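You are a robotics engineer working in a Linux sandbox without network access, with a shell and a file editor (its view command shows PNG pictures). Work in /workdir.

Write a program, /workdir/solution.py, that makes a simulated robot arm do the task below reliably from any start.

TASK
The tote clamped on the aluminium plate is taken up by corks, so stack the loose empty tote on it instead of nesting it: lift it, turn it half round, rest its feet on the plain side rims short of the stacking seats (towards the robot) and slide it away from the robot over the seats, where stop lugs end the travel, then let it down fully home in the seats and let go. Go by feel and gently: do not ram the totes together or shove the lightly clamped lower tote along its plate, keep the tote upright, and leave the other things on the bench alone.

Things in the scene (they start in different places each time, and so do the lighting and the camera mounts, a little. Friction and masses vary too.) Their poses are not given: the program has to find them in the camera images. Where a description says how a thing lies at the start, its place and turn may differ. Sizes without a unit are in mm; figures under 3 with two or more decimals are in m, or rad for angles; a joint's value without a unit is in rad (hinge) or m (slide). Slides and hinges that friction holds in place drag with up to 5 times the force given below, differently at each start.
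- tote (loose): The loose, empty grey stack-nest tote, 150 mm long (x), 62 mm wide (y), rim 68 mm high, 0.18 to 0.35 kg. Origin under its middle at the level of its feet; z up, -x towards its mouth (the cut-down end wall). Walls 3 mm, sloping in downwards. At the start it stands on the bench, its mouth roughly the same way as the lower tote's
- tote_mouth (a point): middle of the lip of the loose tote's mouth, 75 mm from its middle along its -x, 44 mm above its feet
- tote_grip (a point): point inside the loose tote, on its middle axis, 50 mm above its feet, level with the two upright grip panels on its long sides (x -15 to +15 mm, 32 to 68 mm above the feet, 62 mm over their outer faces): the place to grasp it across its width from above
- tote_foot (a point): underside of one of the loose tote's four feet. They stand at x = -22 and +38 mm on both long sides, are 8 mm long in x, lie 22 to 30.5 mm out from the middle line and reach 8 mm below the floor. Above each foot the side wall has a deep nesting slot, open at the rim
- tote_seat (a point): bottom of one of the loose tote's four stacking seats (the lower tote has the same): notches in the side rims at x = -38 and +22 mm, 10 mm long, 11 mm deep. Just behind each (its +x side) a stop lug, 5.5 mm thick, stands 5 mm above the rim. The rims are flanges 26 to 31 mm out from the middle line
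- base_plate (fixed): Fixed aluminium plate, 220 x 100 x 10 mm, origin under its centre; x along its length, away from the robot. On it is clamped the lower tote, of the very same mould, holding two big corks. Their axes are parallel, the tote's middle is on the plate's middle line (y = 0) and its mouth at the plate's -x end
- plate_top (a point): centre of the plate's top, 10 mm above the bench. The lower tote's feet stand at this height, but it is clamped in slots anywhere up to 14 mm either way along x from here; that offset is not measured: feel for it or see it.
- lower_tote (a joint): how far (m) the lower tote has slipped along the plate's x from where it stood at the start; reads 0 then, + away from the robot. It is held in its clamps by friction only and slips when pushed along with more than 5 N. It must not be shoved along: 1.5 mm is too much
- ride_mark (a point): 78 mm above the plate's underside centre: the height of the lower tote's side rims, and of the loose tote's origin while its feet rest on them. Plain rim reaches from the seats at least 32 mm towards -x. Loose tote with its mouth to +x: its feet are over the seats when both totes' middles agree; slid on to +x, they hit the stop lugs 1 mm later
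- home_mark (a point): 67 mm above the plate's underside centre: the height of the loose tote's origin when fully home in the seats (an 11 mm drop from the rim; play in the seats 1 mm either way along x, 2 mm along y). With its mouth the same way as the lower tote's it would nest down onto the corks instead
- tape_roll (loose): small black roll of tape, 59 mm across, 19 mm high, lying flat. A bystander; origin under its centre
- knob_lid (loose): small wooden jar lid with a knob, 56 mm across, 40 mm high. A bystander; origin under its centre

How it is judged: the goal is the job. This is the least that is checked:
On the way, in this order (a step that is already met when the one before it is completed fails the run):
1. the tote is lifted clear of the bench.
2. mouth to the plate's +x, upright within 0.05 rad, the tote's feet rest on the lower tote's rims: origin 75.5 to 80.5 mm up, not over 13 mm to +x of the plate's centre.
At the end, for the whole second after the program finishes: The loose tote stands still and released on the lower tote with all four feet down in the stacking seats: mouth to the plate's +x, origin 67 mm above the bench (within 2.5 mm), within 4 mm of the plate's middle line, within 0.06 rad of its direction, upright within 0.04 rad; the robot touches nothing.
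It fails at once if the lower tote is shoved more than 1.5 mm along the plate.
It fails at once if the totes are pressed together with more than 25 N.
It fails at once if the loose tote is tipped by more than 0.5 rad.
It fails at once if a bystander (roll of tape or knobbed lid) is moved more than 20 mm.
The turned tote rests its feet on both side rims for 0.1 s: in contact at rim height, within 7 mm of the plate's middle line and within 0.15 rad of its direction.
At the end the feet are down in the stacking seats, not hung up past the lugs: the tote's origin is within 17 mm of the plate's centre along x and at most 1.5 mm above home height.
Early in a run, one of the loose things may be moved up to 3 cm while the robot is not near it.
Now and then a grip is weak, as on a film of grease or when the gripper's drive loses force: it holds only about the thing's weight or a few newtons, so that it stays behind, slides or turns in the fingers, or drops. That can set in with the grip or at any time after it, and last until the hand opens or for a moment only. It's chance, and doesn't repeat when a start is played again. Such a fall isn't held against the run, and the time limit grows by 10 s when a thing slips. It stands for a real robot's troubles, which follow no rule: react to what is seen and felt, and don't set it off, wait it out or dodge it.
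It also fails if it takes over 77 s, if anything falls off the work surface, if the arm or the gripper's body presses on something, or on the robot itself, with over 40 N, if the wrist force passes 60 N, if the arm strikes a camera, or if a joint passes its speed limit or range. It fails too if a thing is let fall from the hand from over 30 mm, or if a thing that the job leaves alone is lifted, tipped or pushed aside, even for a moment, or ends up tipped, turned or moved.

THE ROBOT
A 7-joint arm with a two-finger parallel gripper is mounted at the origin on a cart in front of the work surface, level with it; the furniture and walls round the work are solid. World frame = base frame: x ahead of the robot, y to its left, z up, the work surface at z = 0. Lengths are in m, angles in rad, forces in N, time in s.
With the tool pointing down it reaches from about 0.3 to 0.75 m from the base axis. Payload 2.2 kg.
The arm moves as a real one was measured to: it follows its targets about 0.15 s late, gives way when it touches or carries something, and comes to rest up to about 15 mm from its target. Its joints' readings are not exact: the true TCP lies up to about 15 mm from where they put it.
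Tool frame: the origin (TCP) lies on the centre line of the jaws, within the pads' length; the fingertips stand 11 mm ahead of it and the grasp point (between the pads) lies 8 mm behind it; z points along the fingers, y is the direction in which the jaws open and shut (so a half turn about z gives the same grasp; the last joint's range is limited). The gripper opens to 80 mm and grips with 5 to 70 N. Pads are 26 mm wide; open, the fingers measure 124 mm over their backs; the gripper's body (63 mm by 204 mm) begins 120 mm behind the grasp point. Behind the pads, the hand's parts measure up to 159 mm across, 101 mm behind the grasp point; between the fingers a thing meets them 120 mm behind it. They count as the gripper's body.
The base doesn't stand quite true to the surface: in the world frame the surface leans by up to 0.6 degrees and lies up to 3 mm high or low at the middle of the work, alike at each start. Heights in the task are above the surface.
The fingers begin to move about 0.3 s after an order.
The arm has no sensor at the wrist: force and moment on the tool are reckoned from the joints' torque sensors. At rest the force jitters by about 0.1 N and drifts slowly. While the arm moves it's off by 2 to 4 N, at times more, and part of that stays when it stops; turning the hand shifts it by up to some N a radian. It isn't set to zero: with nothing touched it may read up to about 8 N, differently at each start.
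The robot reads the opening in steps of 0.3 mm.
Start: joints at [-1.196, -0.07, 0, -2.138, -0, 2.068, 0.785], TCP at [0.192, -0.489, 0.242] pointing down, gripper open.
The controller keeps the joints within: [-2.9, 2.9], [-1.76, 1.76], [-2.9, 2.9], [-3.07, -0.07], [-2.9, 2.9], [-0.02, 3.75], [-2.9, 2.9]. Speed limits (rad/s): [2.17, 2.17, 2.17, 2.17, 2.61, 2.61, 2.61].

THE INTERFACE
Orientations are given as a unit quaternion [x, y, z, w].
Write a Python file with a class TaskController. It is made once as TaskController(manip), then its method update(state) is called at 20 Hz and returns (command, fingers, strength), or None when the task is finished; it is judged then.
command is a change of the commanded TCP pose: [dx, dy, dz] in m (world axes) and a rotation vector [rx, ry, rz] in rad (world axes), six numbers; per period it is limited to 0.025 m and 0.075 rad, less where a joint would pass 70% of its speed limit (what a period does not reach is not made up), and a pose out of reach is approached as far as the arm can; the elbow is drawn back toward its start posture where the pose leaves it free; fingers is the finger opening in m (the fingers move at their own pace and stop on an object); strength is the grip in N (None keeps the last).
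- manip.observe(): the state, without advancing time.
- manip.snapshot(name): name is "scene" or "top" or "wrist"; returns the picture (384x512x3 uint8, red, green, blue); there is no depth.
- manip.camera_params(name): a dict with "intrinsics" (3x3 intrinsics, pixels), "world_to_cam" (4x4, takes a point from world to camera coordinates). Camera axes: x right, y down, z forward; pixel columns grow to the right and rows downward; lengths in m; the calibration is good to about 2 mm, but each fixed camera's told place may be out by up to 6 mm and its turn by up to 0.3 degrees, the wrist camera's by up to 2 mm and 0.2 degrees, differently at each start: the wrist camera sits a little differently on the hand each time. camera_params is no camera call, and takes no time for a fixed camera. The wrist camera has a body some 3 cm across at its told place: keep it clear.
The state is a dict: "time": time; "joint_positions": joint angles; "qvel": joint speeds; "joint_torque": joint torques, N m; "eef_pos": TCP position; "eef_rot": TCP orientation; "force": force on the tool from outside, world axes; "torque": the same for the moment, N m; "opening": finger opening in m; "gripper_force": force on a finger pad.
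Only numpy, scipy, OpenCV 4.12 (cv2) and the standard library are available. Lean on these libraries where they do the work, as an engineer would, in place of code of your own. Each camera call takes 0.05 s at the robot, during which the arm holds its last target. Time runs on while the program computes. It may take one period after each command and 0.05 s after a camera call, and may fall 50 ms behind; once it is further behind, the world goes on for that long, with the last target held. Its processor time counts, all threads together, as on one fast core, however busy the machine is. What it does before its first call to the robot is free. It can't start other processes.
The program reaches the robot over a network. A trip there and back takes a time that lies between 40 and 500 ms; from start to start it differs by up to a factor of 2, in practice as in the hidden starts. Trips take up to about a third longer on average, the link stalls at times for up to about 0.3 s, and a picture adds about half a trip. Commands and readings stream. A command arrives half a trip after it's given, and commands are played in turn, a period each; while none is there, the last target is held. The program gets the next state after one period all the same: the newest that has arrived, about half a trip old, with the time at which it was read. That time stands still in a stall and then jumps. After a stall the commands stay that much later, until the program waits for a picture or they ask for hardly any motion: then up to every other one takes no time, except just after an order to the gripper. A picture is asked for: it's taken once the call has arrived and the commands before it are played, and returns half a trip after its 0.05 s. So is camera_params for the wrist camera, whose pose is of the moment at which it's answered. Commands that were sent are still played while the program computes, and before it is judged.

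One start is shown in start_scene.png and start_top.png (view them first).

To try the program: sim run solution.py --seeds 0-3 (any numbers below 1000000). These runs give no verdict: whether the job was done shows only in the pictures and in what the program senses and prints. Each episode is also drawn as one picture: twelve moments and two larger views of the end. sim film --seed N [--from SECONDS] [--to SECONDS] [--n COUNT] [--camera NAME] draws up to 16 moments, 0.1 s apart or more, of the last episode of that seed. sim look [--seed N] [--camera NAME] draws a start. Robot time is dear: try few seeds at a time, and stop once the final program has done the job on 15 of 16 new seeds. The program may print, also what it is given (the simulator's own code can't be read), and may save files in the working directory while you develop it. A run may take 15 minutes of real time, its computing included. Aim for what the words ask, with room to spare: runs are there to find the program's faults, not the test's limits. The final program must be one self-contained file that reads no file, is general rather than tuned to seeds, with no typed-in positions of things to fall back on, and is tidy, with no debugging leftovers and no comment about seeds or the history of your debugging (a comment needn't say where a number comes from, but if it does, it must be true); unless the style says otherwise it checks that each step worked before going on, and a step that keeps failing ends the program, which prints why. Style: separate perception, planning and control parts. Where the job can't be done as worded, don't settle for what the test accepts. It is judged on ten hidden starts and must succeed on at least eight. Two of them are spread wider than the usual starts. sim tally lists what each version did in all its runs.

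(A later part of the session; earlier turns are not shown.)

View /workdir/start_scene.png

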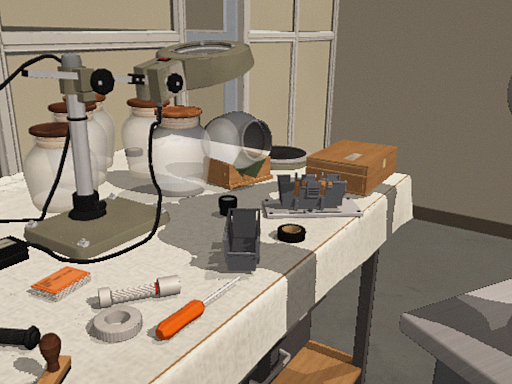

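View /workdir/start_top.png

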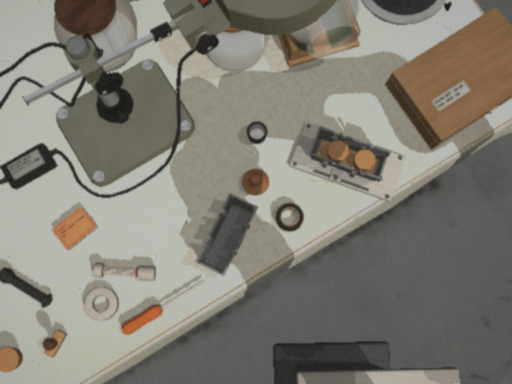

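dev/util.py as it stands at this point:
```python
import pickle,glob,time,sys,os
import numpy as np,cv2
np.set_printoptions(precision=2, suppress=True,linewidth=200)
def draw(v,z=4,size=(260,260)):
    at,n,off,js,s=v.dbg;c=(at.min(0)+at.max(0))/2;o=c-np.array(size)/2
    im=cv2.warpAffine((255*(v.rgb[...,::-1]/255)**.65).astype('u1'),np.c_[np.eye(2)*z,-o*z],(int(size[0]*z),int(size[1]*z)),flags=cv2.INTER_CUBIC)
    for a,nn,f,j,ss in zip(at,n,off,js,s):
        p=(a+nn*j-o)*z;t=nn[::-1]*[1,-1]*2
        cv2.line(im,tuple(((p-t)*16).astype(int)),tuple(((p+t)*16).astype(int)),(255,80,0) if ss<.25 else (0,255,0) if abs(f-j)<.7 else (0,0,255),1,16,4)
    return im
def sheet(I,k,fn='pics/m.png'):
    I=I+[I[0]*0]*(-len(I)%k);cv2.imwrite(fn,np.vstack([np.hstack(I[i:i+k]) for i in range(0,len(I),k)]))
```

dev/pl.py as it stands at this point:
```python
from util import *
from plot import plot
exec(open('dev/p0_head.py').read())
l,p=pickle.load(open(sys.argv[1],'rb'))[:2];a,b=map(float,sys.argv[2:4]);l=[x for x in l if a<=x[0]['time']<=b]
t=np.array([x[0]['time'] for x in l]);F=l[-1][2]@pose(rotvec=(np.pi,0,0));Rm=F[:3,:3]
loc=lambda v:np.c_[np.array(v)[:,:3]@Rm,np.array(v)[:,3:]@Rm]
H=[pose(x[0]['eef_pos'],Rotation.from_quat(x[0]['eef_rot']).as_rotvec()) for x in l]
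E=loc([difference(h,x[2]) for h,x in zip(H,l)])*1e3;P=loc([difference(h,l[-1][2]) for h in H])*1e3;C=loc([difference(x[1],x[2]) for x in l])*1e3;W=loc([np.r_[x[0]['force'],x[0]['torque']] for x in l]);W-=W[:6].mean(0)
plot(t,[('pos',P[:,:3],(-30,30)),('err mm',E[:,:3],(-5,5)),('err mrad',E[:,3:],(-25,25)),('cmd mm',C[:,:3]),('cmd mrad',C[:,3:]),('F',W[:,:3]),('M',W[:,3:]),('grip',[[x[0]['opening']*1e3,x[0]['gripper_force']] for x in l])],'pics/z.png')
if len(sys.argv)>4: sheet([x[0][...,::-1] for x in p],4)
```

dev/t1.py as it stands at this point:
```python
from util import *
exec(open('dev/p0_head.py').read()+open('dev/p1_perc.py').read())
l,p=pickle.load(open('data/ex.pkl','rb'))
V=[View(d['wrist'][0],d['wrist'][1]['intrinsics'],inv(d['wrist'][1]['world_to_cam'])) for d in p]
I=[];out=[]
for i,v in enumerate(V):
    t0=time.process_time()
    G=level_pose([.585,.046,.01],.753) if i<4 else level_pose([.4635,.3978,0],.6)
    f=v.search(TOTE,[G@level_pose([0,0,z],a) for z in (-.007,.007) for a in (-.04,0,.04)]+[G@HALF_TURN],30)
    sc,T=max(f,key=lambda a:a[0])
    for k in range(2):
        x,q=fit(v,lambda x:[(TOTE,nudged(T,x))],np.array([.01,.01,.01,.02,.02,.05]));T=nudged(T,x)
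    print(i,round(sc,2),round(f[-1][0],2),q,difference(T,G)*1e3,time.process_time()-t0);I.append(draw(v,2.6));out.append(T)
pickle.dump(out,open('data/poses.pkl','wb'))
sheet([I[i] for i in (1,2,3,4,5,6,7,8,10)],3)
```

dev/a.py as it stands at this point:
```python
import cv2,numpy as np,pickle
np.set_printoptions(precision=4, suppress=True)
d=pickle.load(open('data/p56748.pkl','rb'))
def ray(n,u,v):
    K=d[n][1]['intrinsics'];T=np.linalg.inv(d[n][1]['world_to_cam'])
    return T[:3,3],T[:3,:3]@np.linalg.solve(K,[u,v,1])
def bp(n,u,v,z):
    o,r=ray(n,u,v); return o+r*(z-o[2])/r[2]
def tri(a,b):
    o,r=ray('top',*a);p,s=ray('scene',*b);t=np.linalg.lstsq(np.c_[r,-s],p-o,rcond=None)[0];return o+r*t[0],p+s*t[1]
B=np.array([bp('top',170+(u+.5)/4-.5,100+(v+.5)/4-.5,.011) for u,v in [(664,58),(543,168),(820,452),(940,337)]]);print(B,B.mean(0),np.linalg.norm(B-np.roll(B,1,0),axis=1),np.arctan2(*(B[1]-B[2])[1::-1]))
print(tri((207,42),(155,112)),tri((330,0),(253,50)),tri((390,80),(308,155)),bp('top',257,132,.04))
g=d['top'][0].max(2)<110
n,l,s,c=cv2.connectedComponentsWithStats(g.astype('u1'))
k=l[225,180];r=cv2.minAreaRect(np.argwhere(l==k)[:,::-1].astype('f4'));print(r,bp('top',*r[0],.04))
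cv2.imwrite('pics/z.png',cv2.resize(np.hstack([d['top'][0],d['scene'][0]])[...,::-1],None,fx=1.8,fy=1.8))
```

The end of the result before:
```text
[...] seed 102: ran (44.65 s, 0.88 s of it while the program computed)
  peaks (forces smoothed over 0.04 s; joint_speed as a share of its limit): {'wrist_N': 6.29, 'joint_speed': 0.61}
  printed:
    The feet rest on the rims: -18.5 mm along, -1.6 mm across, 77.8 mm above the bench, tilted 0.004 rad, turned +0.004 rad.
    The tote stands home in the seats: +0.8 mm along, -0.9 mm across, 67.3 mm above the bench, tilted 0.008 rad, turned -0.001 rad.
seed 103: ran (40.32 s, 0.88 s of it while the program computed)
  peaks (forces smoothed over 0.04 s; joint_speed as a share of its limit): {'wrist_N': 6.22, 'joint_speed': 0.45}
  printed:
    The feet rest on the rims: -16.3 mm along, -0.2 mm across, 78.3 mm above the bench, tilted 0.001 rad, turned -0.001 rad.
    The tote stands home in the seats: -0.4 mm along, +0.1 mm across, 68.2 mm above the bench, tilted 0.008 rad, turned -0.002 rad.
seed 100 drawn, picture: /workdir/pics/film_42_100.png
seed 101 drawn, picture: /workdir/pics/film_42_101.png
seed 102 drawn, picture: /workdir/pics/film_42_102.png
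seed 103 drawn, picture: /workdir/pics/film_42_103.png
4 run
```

```bash
cd /workdir; sim run solution.py --seeds 104-109 | grep -v drawn | sed 's/(forces smoothed.*limit)//'
```

```text
seed 104: ran (42.43 s, 0.88 s of it while the program computed)
  peaks : {'wrist_N': 7.34, 'joint_speed': 0.6}
  printed:
    The feet rest on the rims: -18.1 mm along, -1.4 mm across, 78.2 mm above the bench, tilted 0.003 rad, turned -0.002 rad.
    The tote stands home in the seats: -0.8 mm along, +0.0 mm across, 68.3 mm above the bench, tilted 0.007 rad, turned +0.002 rad.
seed 105: ran (45.08 s, 1.18 s of it while the program computed)
  peaks : {'wrist_N': 3.7, 'joint_speed': 0.6}
  printed:
    The feet rest on the rims: -17.5 mm along, -0.7 mm across, 77.8 mm above the bench, tilted 0.002 rad, turned +0.000 rad.
    The tote stands home in the seats: -0.4 mm along, +1.0 mm across, 67.4 mm above the bench, tilted 0.002 rad, turned +0.003 rad.
seed 106: ran (47.92 s, 0.88 s of it while the program computed)
  peaks : {'wrist_N': 4.27, 'joint_speed': 0.44}
  printed:
    The feet rest on the rims: -17.4 mm along, -0.1 mm across, 78.5 mm above the bench, tilted 0.003 rad, turned -0.002 rad.
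    The tote stands home in the seats: -0.8 mm along, -1.4 mm across, 68.4 mm above the bench, tilted 0.003 rad, turned -0.001 rad.
seed 107: ran (42.04 s, 0.87 s of it while the program computed)
  peaks : {'wrist_N': 4.1, 'joint_speed': 0.32}
  printed:
    The feet rest on the rims: -20.9 mm along, -2.3 mm across, 78.0 mm above the bench, tilted 0.001 rad, turned -0.003 rad.
    The tote stands home in the seats: +0.6 mm along, -0.0 mm across, 67.3 mm above the bench, tilted 0.001 rad, turned -0.001 rad.
seed 108: ran (43.43 s, 0.81 s of it while the program computed)
  peaks : {'wrist_N': 8.47, 'joint_speed': 0.46}
  printed:
    The feet rest on the rims: -17.4 mm along, -0.8 mm across, 77.8 mm above the bench, tilted 0.002 rad, turned +0.001 rad.
    The tote stands home in the seats: -0.5 mm along, -1.5 mm across, 66.9 mm above the bench, tilted 0.005 rad, turned +0.002 rad.
seed 109: ran (40.96 s, 0.88 s of it while the program computed)
  peaks : {'wrist_N': 3.44, 'joint_speed': 0.34}
  printed:
    The feet rest on the rims: -17.2 mm along, -0.8 mm across, 78.1 mm above the bench, tilted 0.003 rad, turned -0.003 rad.
    The tote stands home in the seats: -0.5 mm along, -1.2 mm across, 66.4 mm above the bench, tilted 0.002 rad, turned -0.000 rad.
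6 run
```

```bash
cd /workdir; sim run solution.py --seeds 110-115 | grep -v drawn | sed 's/(forces smoothed.*limit)//'
cat dev/logged.py - > dev/still.py <<'E'

_lg=Job.let_go
def _lg2(j):
    L=j.lower;T=yield from _lg(j);h=j.arm.hand
    yield from j.arm.stand_still();v=yield from j.wrist_view()
    _,T2=refine_tote(v,T,CLOSE_SPREAD);print('AT REST',stack_offset(T2,track_lower(v,L,j.lower_offset,T2))*1e3,'hand moved',difference(j.arm.hand,h)[:3]*1e3);return T
Job.let_go=_lg2
E
sim run dev/still.py --seeds 104,106 | grep -E "seed|land|slide|let_|FINAL|REST|fric|inspect"
```

```text
seed 110: ran (49.08 s, 0.86 s of it while the program computed)
  peaks : {'wrist_N': 6.69, 'joint_speed': 0.45}
  printed:
    The feet rest on the rims: -19.2 mm along, -1.9 mm across, 78.6 mm above the bench, tilted 0.003 rad, turned -0.002 rad.
    The tote stands home in the seats: -0.4 mm along, -0.1 mm across, 67.5 mm above the bench, tilted 0.007 rad, turned -0.002 rad.
seed 111: ran (42.38 s, 0.85 s of it while the program computed)
  peaks : {'wrist_N': 4.28, 'joint_speed': 0.47}
  printed:
    The feet rest on the rims: -16.8 mm along, -0.2 mm across, 78.1 mm above the bench, tilted 0.001 rad, turned +0.002 rad.
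    The tote stands home in the seats: +0.8 mm along, +0.4 mm across, 67.5 mm above the bench, tilted 0.002 rad, turned +0.001 rad.
seed 112: ran (43.18 s, 0.84 s of it while the program computed)
  peaks : {'wrist_N': 8.77, 'joint_speed': 0.61}
  printed:
    The feet rest on the rims: -17.3 mm along, -1.0 mm across, 78.3 mm above the bench, tilted 0.002 rad, turned +0.001 rad.
    The tote stands home in the seats: +0.1 mm along, +0.1 mm across, 68.2 mm above the bench, tilted 0.007 rad, turned +0.003 rad.
seed 113: ran (39.63 s, 0.88 s of it while the program computed)
  peaks : {'wrist_N': 4.74, 'joint_speed': 0.42}
  printed:
    The feet rest on the rims: -15.8 mm along, -0.3 mm across, 78.5 mm above the bench, tilted 0.004 rad, turned +0.004 rad.
    The tote stands home in the seats: +1.3 mm along, +0.6 mm across, 67.6 mm above the bench, tilted 0.002 rad, turned -0.001 rad.
seed 114: ran (38.86 s, 0.85 s of it while the program computed)
  peaks : {'wrist_N': 3.16, 'joint_speed': 0.24}
  printed:
    The feet rest on the rims: -17.0 mm along, -0.8 mm across, 77.8 mm above the bench, tilted 0.002 rad, turned +0.000 rad.
    The tote stands home in the seats: -0.7 mm along, -0.7 mm across, 67.1 mm above the bench, tilted 0.004 rad, turned -0.001 rad.
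seed 115: ran (44.72 s, 0.87 s of it while the program computed)
  peaks : {'wrist_N': 5.23, 'joint_speed': 0.45}
  printed:
    The feet rest on the rims: -18.5 mm along, -1.4 mm across, 77.6 mm above the bench, tilted 0.001 rad, turned -0.002 rad.
    The tote stands home in the seats: +0.8 mm along, +0.2 mm across, 67.7 mm above the bench, tilted 0.003 rad, turned -0.000 rad.
6 run
seed 104: ran (42.93 s, 0.85 s of it while the program computed)
     19.6 inspect        q=[0.57] hand=[ 2.3 -0.7 -1.9 -0.3 -1.5  6.8]
     23.4 inspect        q=[0.54, '[0.5 0.6 0.3 0.4]'] hand=[ 2.6 -0.9 -1.7 -2.1 -7.8  7.6] off=[-19.8   0.9 109.4   1.2   5.6  -0.7]
     28.0 land           q=[] off=[-17.5   0.7  68.6   0.8  -0.7   1. ] F=[-0.3  0.1  1.7]
     28.8 inspect        q=[0.49, '[-0.6  0.1  0.   0.4]'] hand=[  2.8  -1.   -1.8  -2.7 -10.    7. ] off=[-17.6  -1.   68.2   1.4  -1.   -2.7] F=[-0.2  0.4  3. ]
     33.6 slide          q=[] off=[-0.   0.9 66.4  2.3 -0.3  1.4] F=[-1.8 -0.8 -0.1]
     35.2 let_down       q=[] off=[ 1.   1.4 57.2  1.5 -1.5 -0.5] F=[-1.1  0.8  1.7]
     36.0 inspect        q=[0.48, '[-0.2  0.5 -0.5  0.1]'] hand=[ 2.8 -0.9 -1.8 -1.5 -9.5  6.8] off=[ 0.4 -1.1 57.6 -0.9 -3.5 -3.7] F=[-0.6  1.5  2.5]
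     39.8 let_go         q=['[ 0.8 -0.3  0.1 -1.2]']
    FINAL [ 0.1 -1.4 57.9 -1.3  3.6 -1.7]
    AT REST [ 0.1 -1.4 57.8 -1.6  5.4 -1.7] hand moved [ 0. -0.  0.]
    fric [0.  1.1 0.  0.6 1.6 2.2 0.6] ymax 1.8 Fmin [-2.8 -1.6 -0.7] Fmax [0.6 1.2 4.1] q7max 2.44
seed 106: ran (49.48 s, 1.14 s of it while the program computed)
     24.9 inspect        q=[0.6] hand=[-0.2  0.1  0.4  2.2 -2.6  1.6]
     30.1 inspect        q=[0.6, '[ 0.4 -0.6  0.1  0.7]'] hand=[-0.1 -0.1  0.3  2.7 -1.8  0.4] off=[-15.4  -4.4 109.1 -10.4  -1.5  -2. ]
     34.4 land           q=[] off=[-17.6   0.4  68.2   0.6  -0.5  -0.1] F=[0.3 0.7 1.8]
     35.2 inspect        q=[0.6, '[-0.4  0.4 -0.   1.2]'] hand=[-0.1 -0.2  0.3  1.3 -1.8  0.4] off=[-18.5  -0.7  68.2   1.5  -0.1  -2.6] F=[0.5 0.9 2.9]
     40.4 slide          q=[] off=[-0.2 -0.1 65.6  3.3  2.5 -2.6] F=[-1.  -0.7  0.1]
     42.0 let_down       q=[] off=[-0.4 -0.7 57.4 -2.6 -3.2 -2.4] F=[ 0.9 -0.5  1.7]
     42.9 inspect        q=[0.59, '[-0.3  0.8 -0.2  0.4]'] hand=[ 0.3 -0.2  0.5  0.4 -9.5  0.6] off=[-1.  -1.4 57.5 -2.2  3.5 -2.9] F=[ 0.5 -0.5  3.5]
     46.5 let_go         q=['[ 0.7 -0.5 -0.1 -1.9]']
    FINAL [-0.9 -1.3 58.5  1.8  3.6 -0.9]
    AT REST [-0.8 -1.3 58.6  1.5  4.5 -1.6] hand moved [ 0. -0. -0.]
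    fric [0.  0.9 0.  0.6 1.6 2.1 0.6] ymax 1.8 Fmin [-2.5 -1.5 -0.1] Fmax [1.  1.1 5. ] q7max 2.878
seed 104 drawn, picture: /workdir/pics/film_56_104.png
seed 106 drawn, picture: /workdir/pics/film_56_106.png
```

```bash
cd /workdir; cat > dev/t3.py <<'E'
from util import *
exec(open('dev/p0_head.py').read()+open('dev/p1_perc.py').read()+open('dev/p2_plan.py').read())
c=pickle.load(open('data/p56748.pkl','rb'))['scene'][1];I=[]
for f in sorted(glob.glob('data/r[0-9]*.pkl'),key=os.path.getmtime)[-9:]:
    l,p,first,last,uv=pickle.load(open(f,'rb'))
    if '88178' in f: continue
    L=p[-1][4];L=level_pose(L[:3,3]-[.012,-.008,.008],yaw_of(L));cam=inv(c['world_to_cam']);K=c['intrinsics']
    d=(uv-View(first,K,cam).project(L[None,:3,3]))[0]/K[0,0];cam=cam@pose(rotvec=(d[1],-d[0],0))
    v0,v1=View(first,K,cam),View(last,K,cam)
    q,L=find_tote(v0,variations(L,(0,),(-.04,0,.04)),8,spread_of(.03,.03,.05),FULL_TOTE)
    for _ in range(2): q,L,o=refine_lower(v0,L,p[-1][5],np.r_[spread_of(.03,.03,.05),.003])
    B=lambda x:[(EMPTY_TOTE,L@pose((x[0],0,.057+x[1]))@HALF_TURN),(FULL_TOTE,L@pose((x[2],0,x[3])))]
    x,qq=fit(v1,B,np.ones(4)*.005,(2,1.5,1.2));print(f,q,qq,'upper x, z above home; lower shift x,z (mm)',x*1e3);I.append(draw(v1,5,(96,80)))
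sheet(I,4)
E
python3 dev/t3.py; sim tally
```

View /workdir/pics/m.png

```bash
cd /workdir; python3 - <<'E'
import cv2,glob,numpy as np,os
I=[]
for s in range(100,116):
    im=cv2.imread(sorted(glob.glob(f'pics/film_*_{s}.png'),key=os.path.getmtime)[0])
    I.append(cv2.resize(np.vstack([im[70:175,50:230],im[520:625,950:1130]]),None,fx=2.3,fy=2.3,interpolation=cv2.INTER_CUBIC))
cv2.imwrite('pics/y.png',np.vstack([np.hstack(I[i:i+4]) for i in range(0,16,4)]))
E
```

View /workdir/pics/y.png

```text
data/r98102.pkl [0.69 0.23] [0.44 0.55] upper x, z above home; lower shift x,z (mm) [ 0.1   1.23 -0.3  -0.6 ]
data/r75736.pkl [0.6  0.65] [0.43 0.47] upper x, z above home; lower shift x,z (mm) [-1.16  1.98 -0.33  0.49]
data/r25899.pkl [0.67 0.78] [0.44 0.59] upper x, z above home; lower shift x,z (mm) [-0.72 -0.5   0.41  0.71]
data/r60127.pkl [0.72 0.51] [0.54 0.62] upper x, z above home; lower shift x,z (mm) [-0.44  0.43 -0.33 -0.19]
data/r95550.pkl [0.69 0.64] [0.45 0.66] upper x, z above home; lower shift x,z (mm) [ 1.6  -0.65 -0.1   0.1 ]
data/r48404.pkl [0.54 0.63] [0.47 0.46] upper x, z above home; lower shift x,z (mm) [-1.19 -0.9   0.19  1.06]
data/r41257.pkl [0.7  0.57] [0.4  0.56] upper x, z above home; lower shift x,z (mm) [ 0.04  0.25 -0.23  0.13]
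data/r51279.pkl [0.58 0.49] [0.59 0.59] upper x, z above home; lower shift x,z (mm) [-0.6   1.33 -0.34 -1.51]
versions 1-3: 17 runs
version 4, dev/id.py: 1 runs, on seeds 8; peak wrist force 3 N, highest fall 0 mm, largest shift of a thing to be left alone 0 mm
version 5, dev/logged.py: 1 runs, on seeds 8; peak wrist force 11 N, highest fall 0 mm, largest shift of a thing to be left alone 0 mm
version 6, dev/logged.py: 3 runs, on seeds 1-3; peak wrist force 6 N, highest fall 0 mm, largest shift of a thing to be left alone 0 mm
version 7, dev/logged.py: 4 runs, on seeds 3-6; peak wrist force 4 N, highest fall 0 mm, largest shift of a thing to be left alone 0 mm
version 8, dev/logged.py: 4 runs, on seeds 3-6; peak wrist force 4 N, highest fall 0 mm, largest shift of a thing to be left alone 0 mm
version 9, dev/logged.py: 4 runs, on seeds 7,9-11; peak wrist force 6 N, highest fall 0 mm, largest shift of a thing to be left alone 0 mm
version 10, dev/injA.py: 1 runs, on seeds 13; peak wrist force 4 N, highest fall 29 mm, largest shift of a thing to be left alone 35 mm
version 11, dev/injB.py: 1 runs, on seeds 12; peak wrist force 6 N, highest fall 8 mm, largest shift of a thing to be left alone 1 mm
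version 12, dev/injC.py: 1 runs, on seeds 14; peak wrist force 6 N, highest fall 0 mm, largest shift of a thing to be left alone 0 mm
version 13, dev/injD.py: 1 runs, on seeds 15; peak wrist force 6 N, highest fall 0 mm, largest shift of a thing to be left alone 0 mm
version 14, solution.py as it stands: 16 runs, on seeds 100-115; peak wrist force 9 N, highest fall 0 mm, largest shift of a thing to be left alone 0 mm
version 15, dev/still.py: 2 runs, on seeds 104,106; peak wrist force 10 N, highest fall 0 mm, largest shift of a thing to be left alone 0 mm
```

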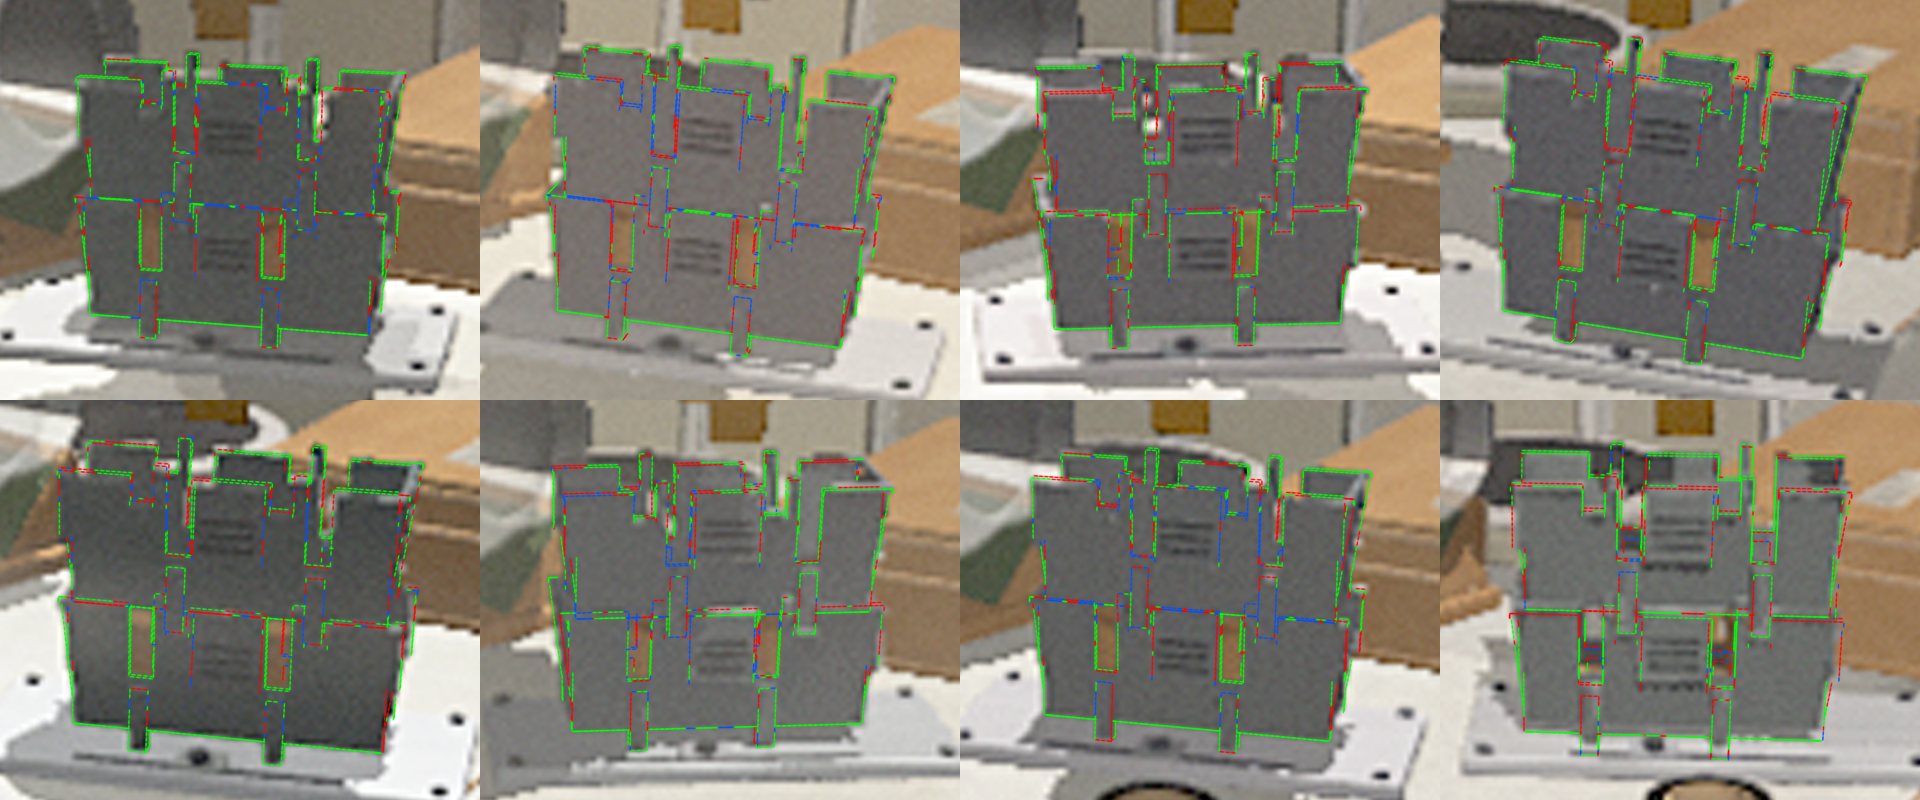

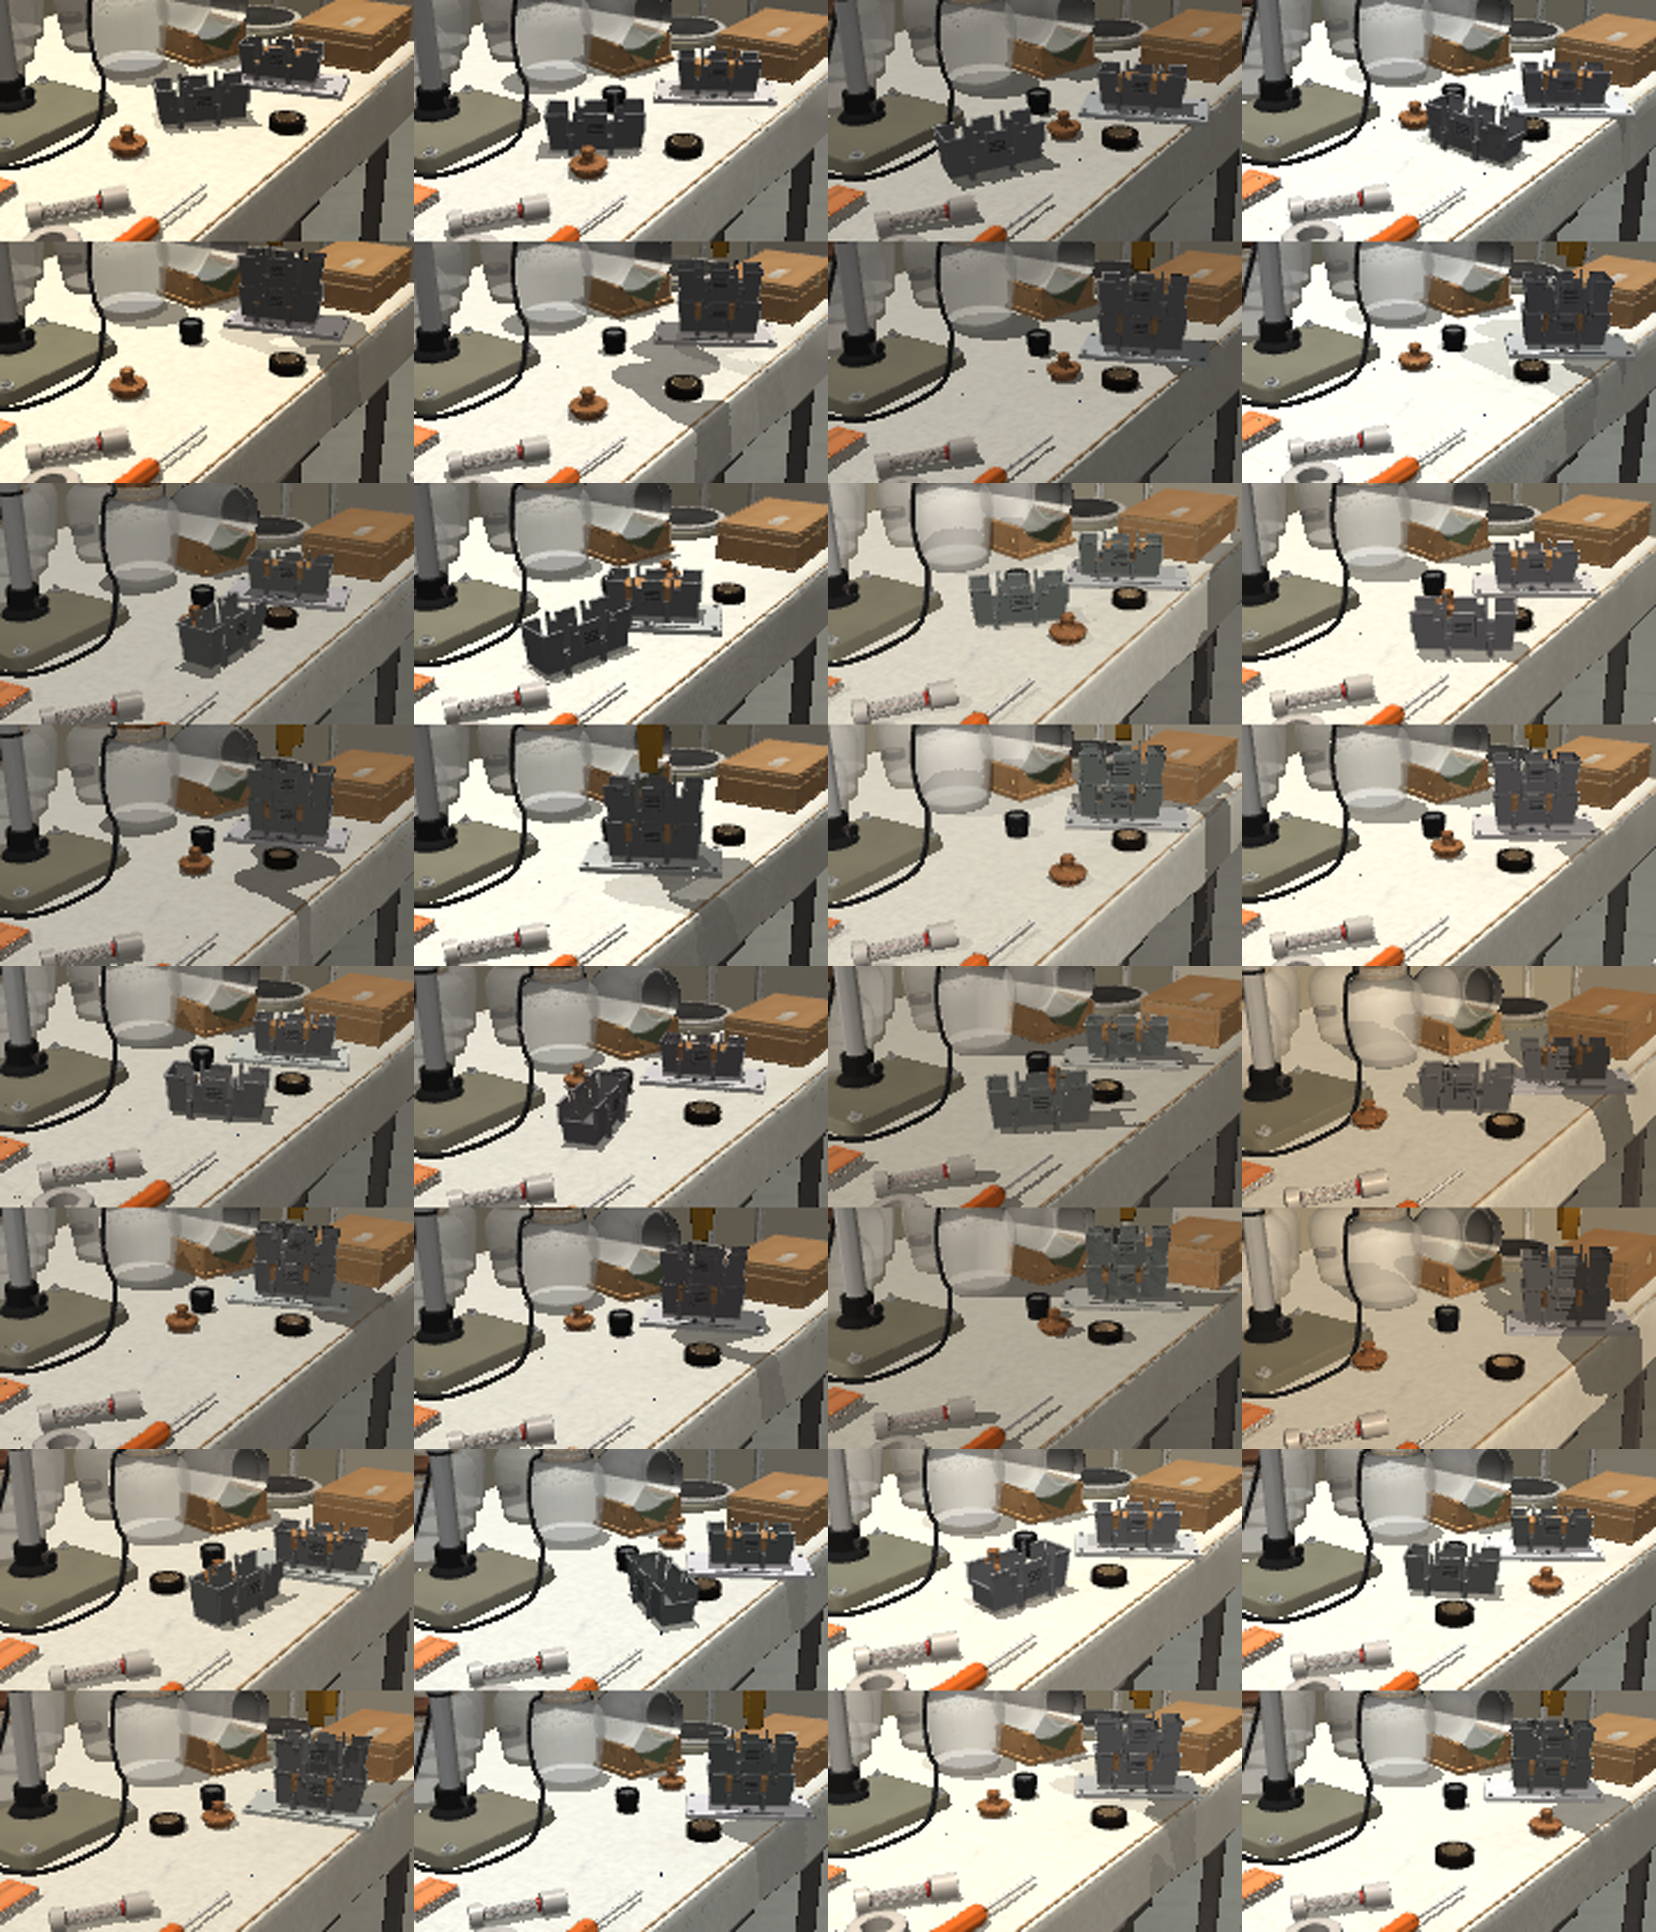

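```bash
cd /workdir; cat > dev/t4.py <<'E'
from util import *
exec(open('solution.py').read())
for f in sorted(glob.glob('data/r[0-9]*.pkl'),key=os.path.getmtime):
    l,p=pickle.load(open(f,'rb'))[:2]
    if '88178' in f or '46567' in f: continue
    k=next(i for i,x in enumerate(p) if x[6] is not None);T=p[k-1][3]@p[k][6]
    _,A=find_tote(View(*p[k-2][:3]),[T],10,CLOSE_SPREAD)
    ih=p[-2][6];L=p[-2][4];drop=(inv(L)@p[-3][3]@ih)[2,3]-(inv(L)@p[-2][3]@ih)[2,3]
    print(f,'rim-to-seat travel %.2f mm; bench tote reads %+.2f mm higher from above'%(drop*1e3,(inv(T)@A)[2,3]*1e3))
E
python3 dev/t4.py; sim tally | grep solution.py; grep -nE "^(import|from)|open\(" solution.py
```

```text
data/r99016.pkl rim-to-seat travel 11.17 mm; bench tote reads +0.02 mm higher from above
data/r6808.pkl rim-to-seat travel 10.92 mm; bench tote reads +0.18 mm higher from above
data/r49773.pkl rim-to-seat travel 11.13 mm; bench tote reads -0.13 mm higher from above
data/r27536.pkl rim-to-seat travel 10.89 mm; bench tote reads +0.45 mm higher from above
data/r98102.pkl rim-to-seat travel 11.03 mm; bench tote reads -0.29 mm higher from above
data/r75736.pkl rim-to-seat travel 10.92 mm; bench tote reads -0.07 mm higher from above
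data/r25899.pkl rim-to-seat travel 11.16 mm; bench tote reads -0.04 mm higher from above
data/r60127.pkl rim-to-seat travel 11.00 mm; bench tote reads +0.25 mm higher from above
data/r95550.pkl rim-to-seat travel 11.13 mm; bench tote reads +0.28 mm higher from above
data/r48404.pkl rim-to-seat travel 11.18 mm; bench tote reads -1.91 mm higher from above
version 14, solution.py as it stands: 16 runs, on seeds 100-115; peak wrist force 9 N, highest fall 0 mm, largest shift of a thing to be left alone 0 mm
7:from collections import deque
9:import cv2
10:import numpy as np
11:from scipy.spatial.transform import Rotation
Traceback (most recent call last):
  File "/workdir/dev/t4.py", line 8, in <module>
    ih=p[-2][6];L=p[-2][4];drop=(inv(L)@p[-3][3]@ih)[2,3]-(inv(L)@p[-2][3]@ih)[2,3]
                                 ~~~~~~~~~~~~~~~^~~
ValueError: matmul: Input operand 1 does not have enough dimensions (has 0, gufunc core with signature (n?,k),(k,m?)->(n?,m?) requires 1)
```

```bash
cd /workdir; sed -i 's/^    ih=p/    if p[-2][6] is None: p=p[:-1]\n    ih=p/' dev/t4.py; python3 dev/t4.py | tail -2
```

```text
data/r41257.pkl rim-to-seat travel 11.11 mm; bench tote reads +0.26 mm higher from above
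data/r51279.pkl rim-to-seat travel 11.01 mm; bench tote reads +0.13 mm higher from above
```

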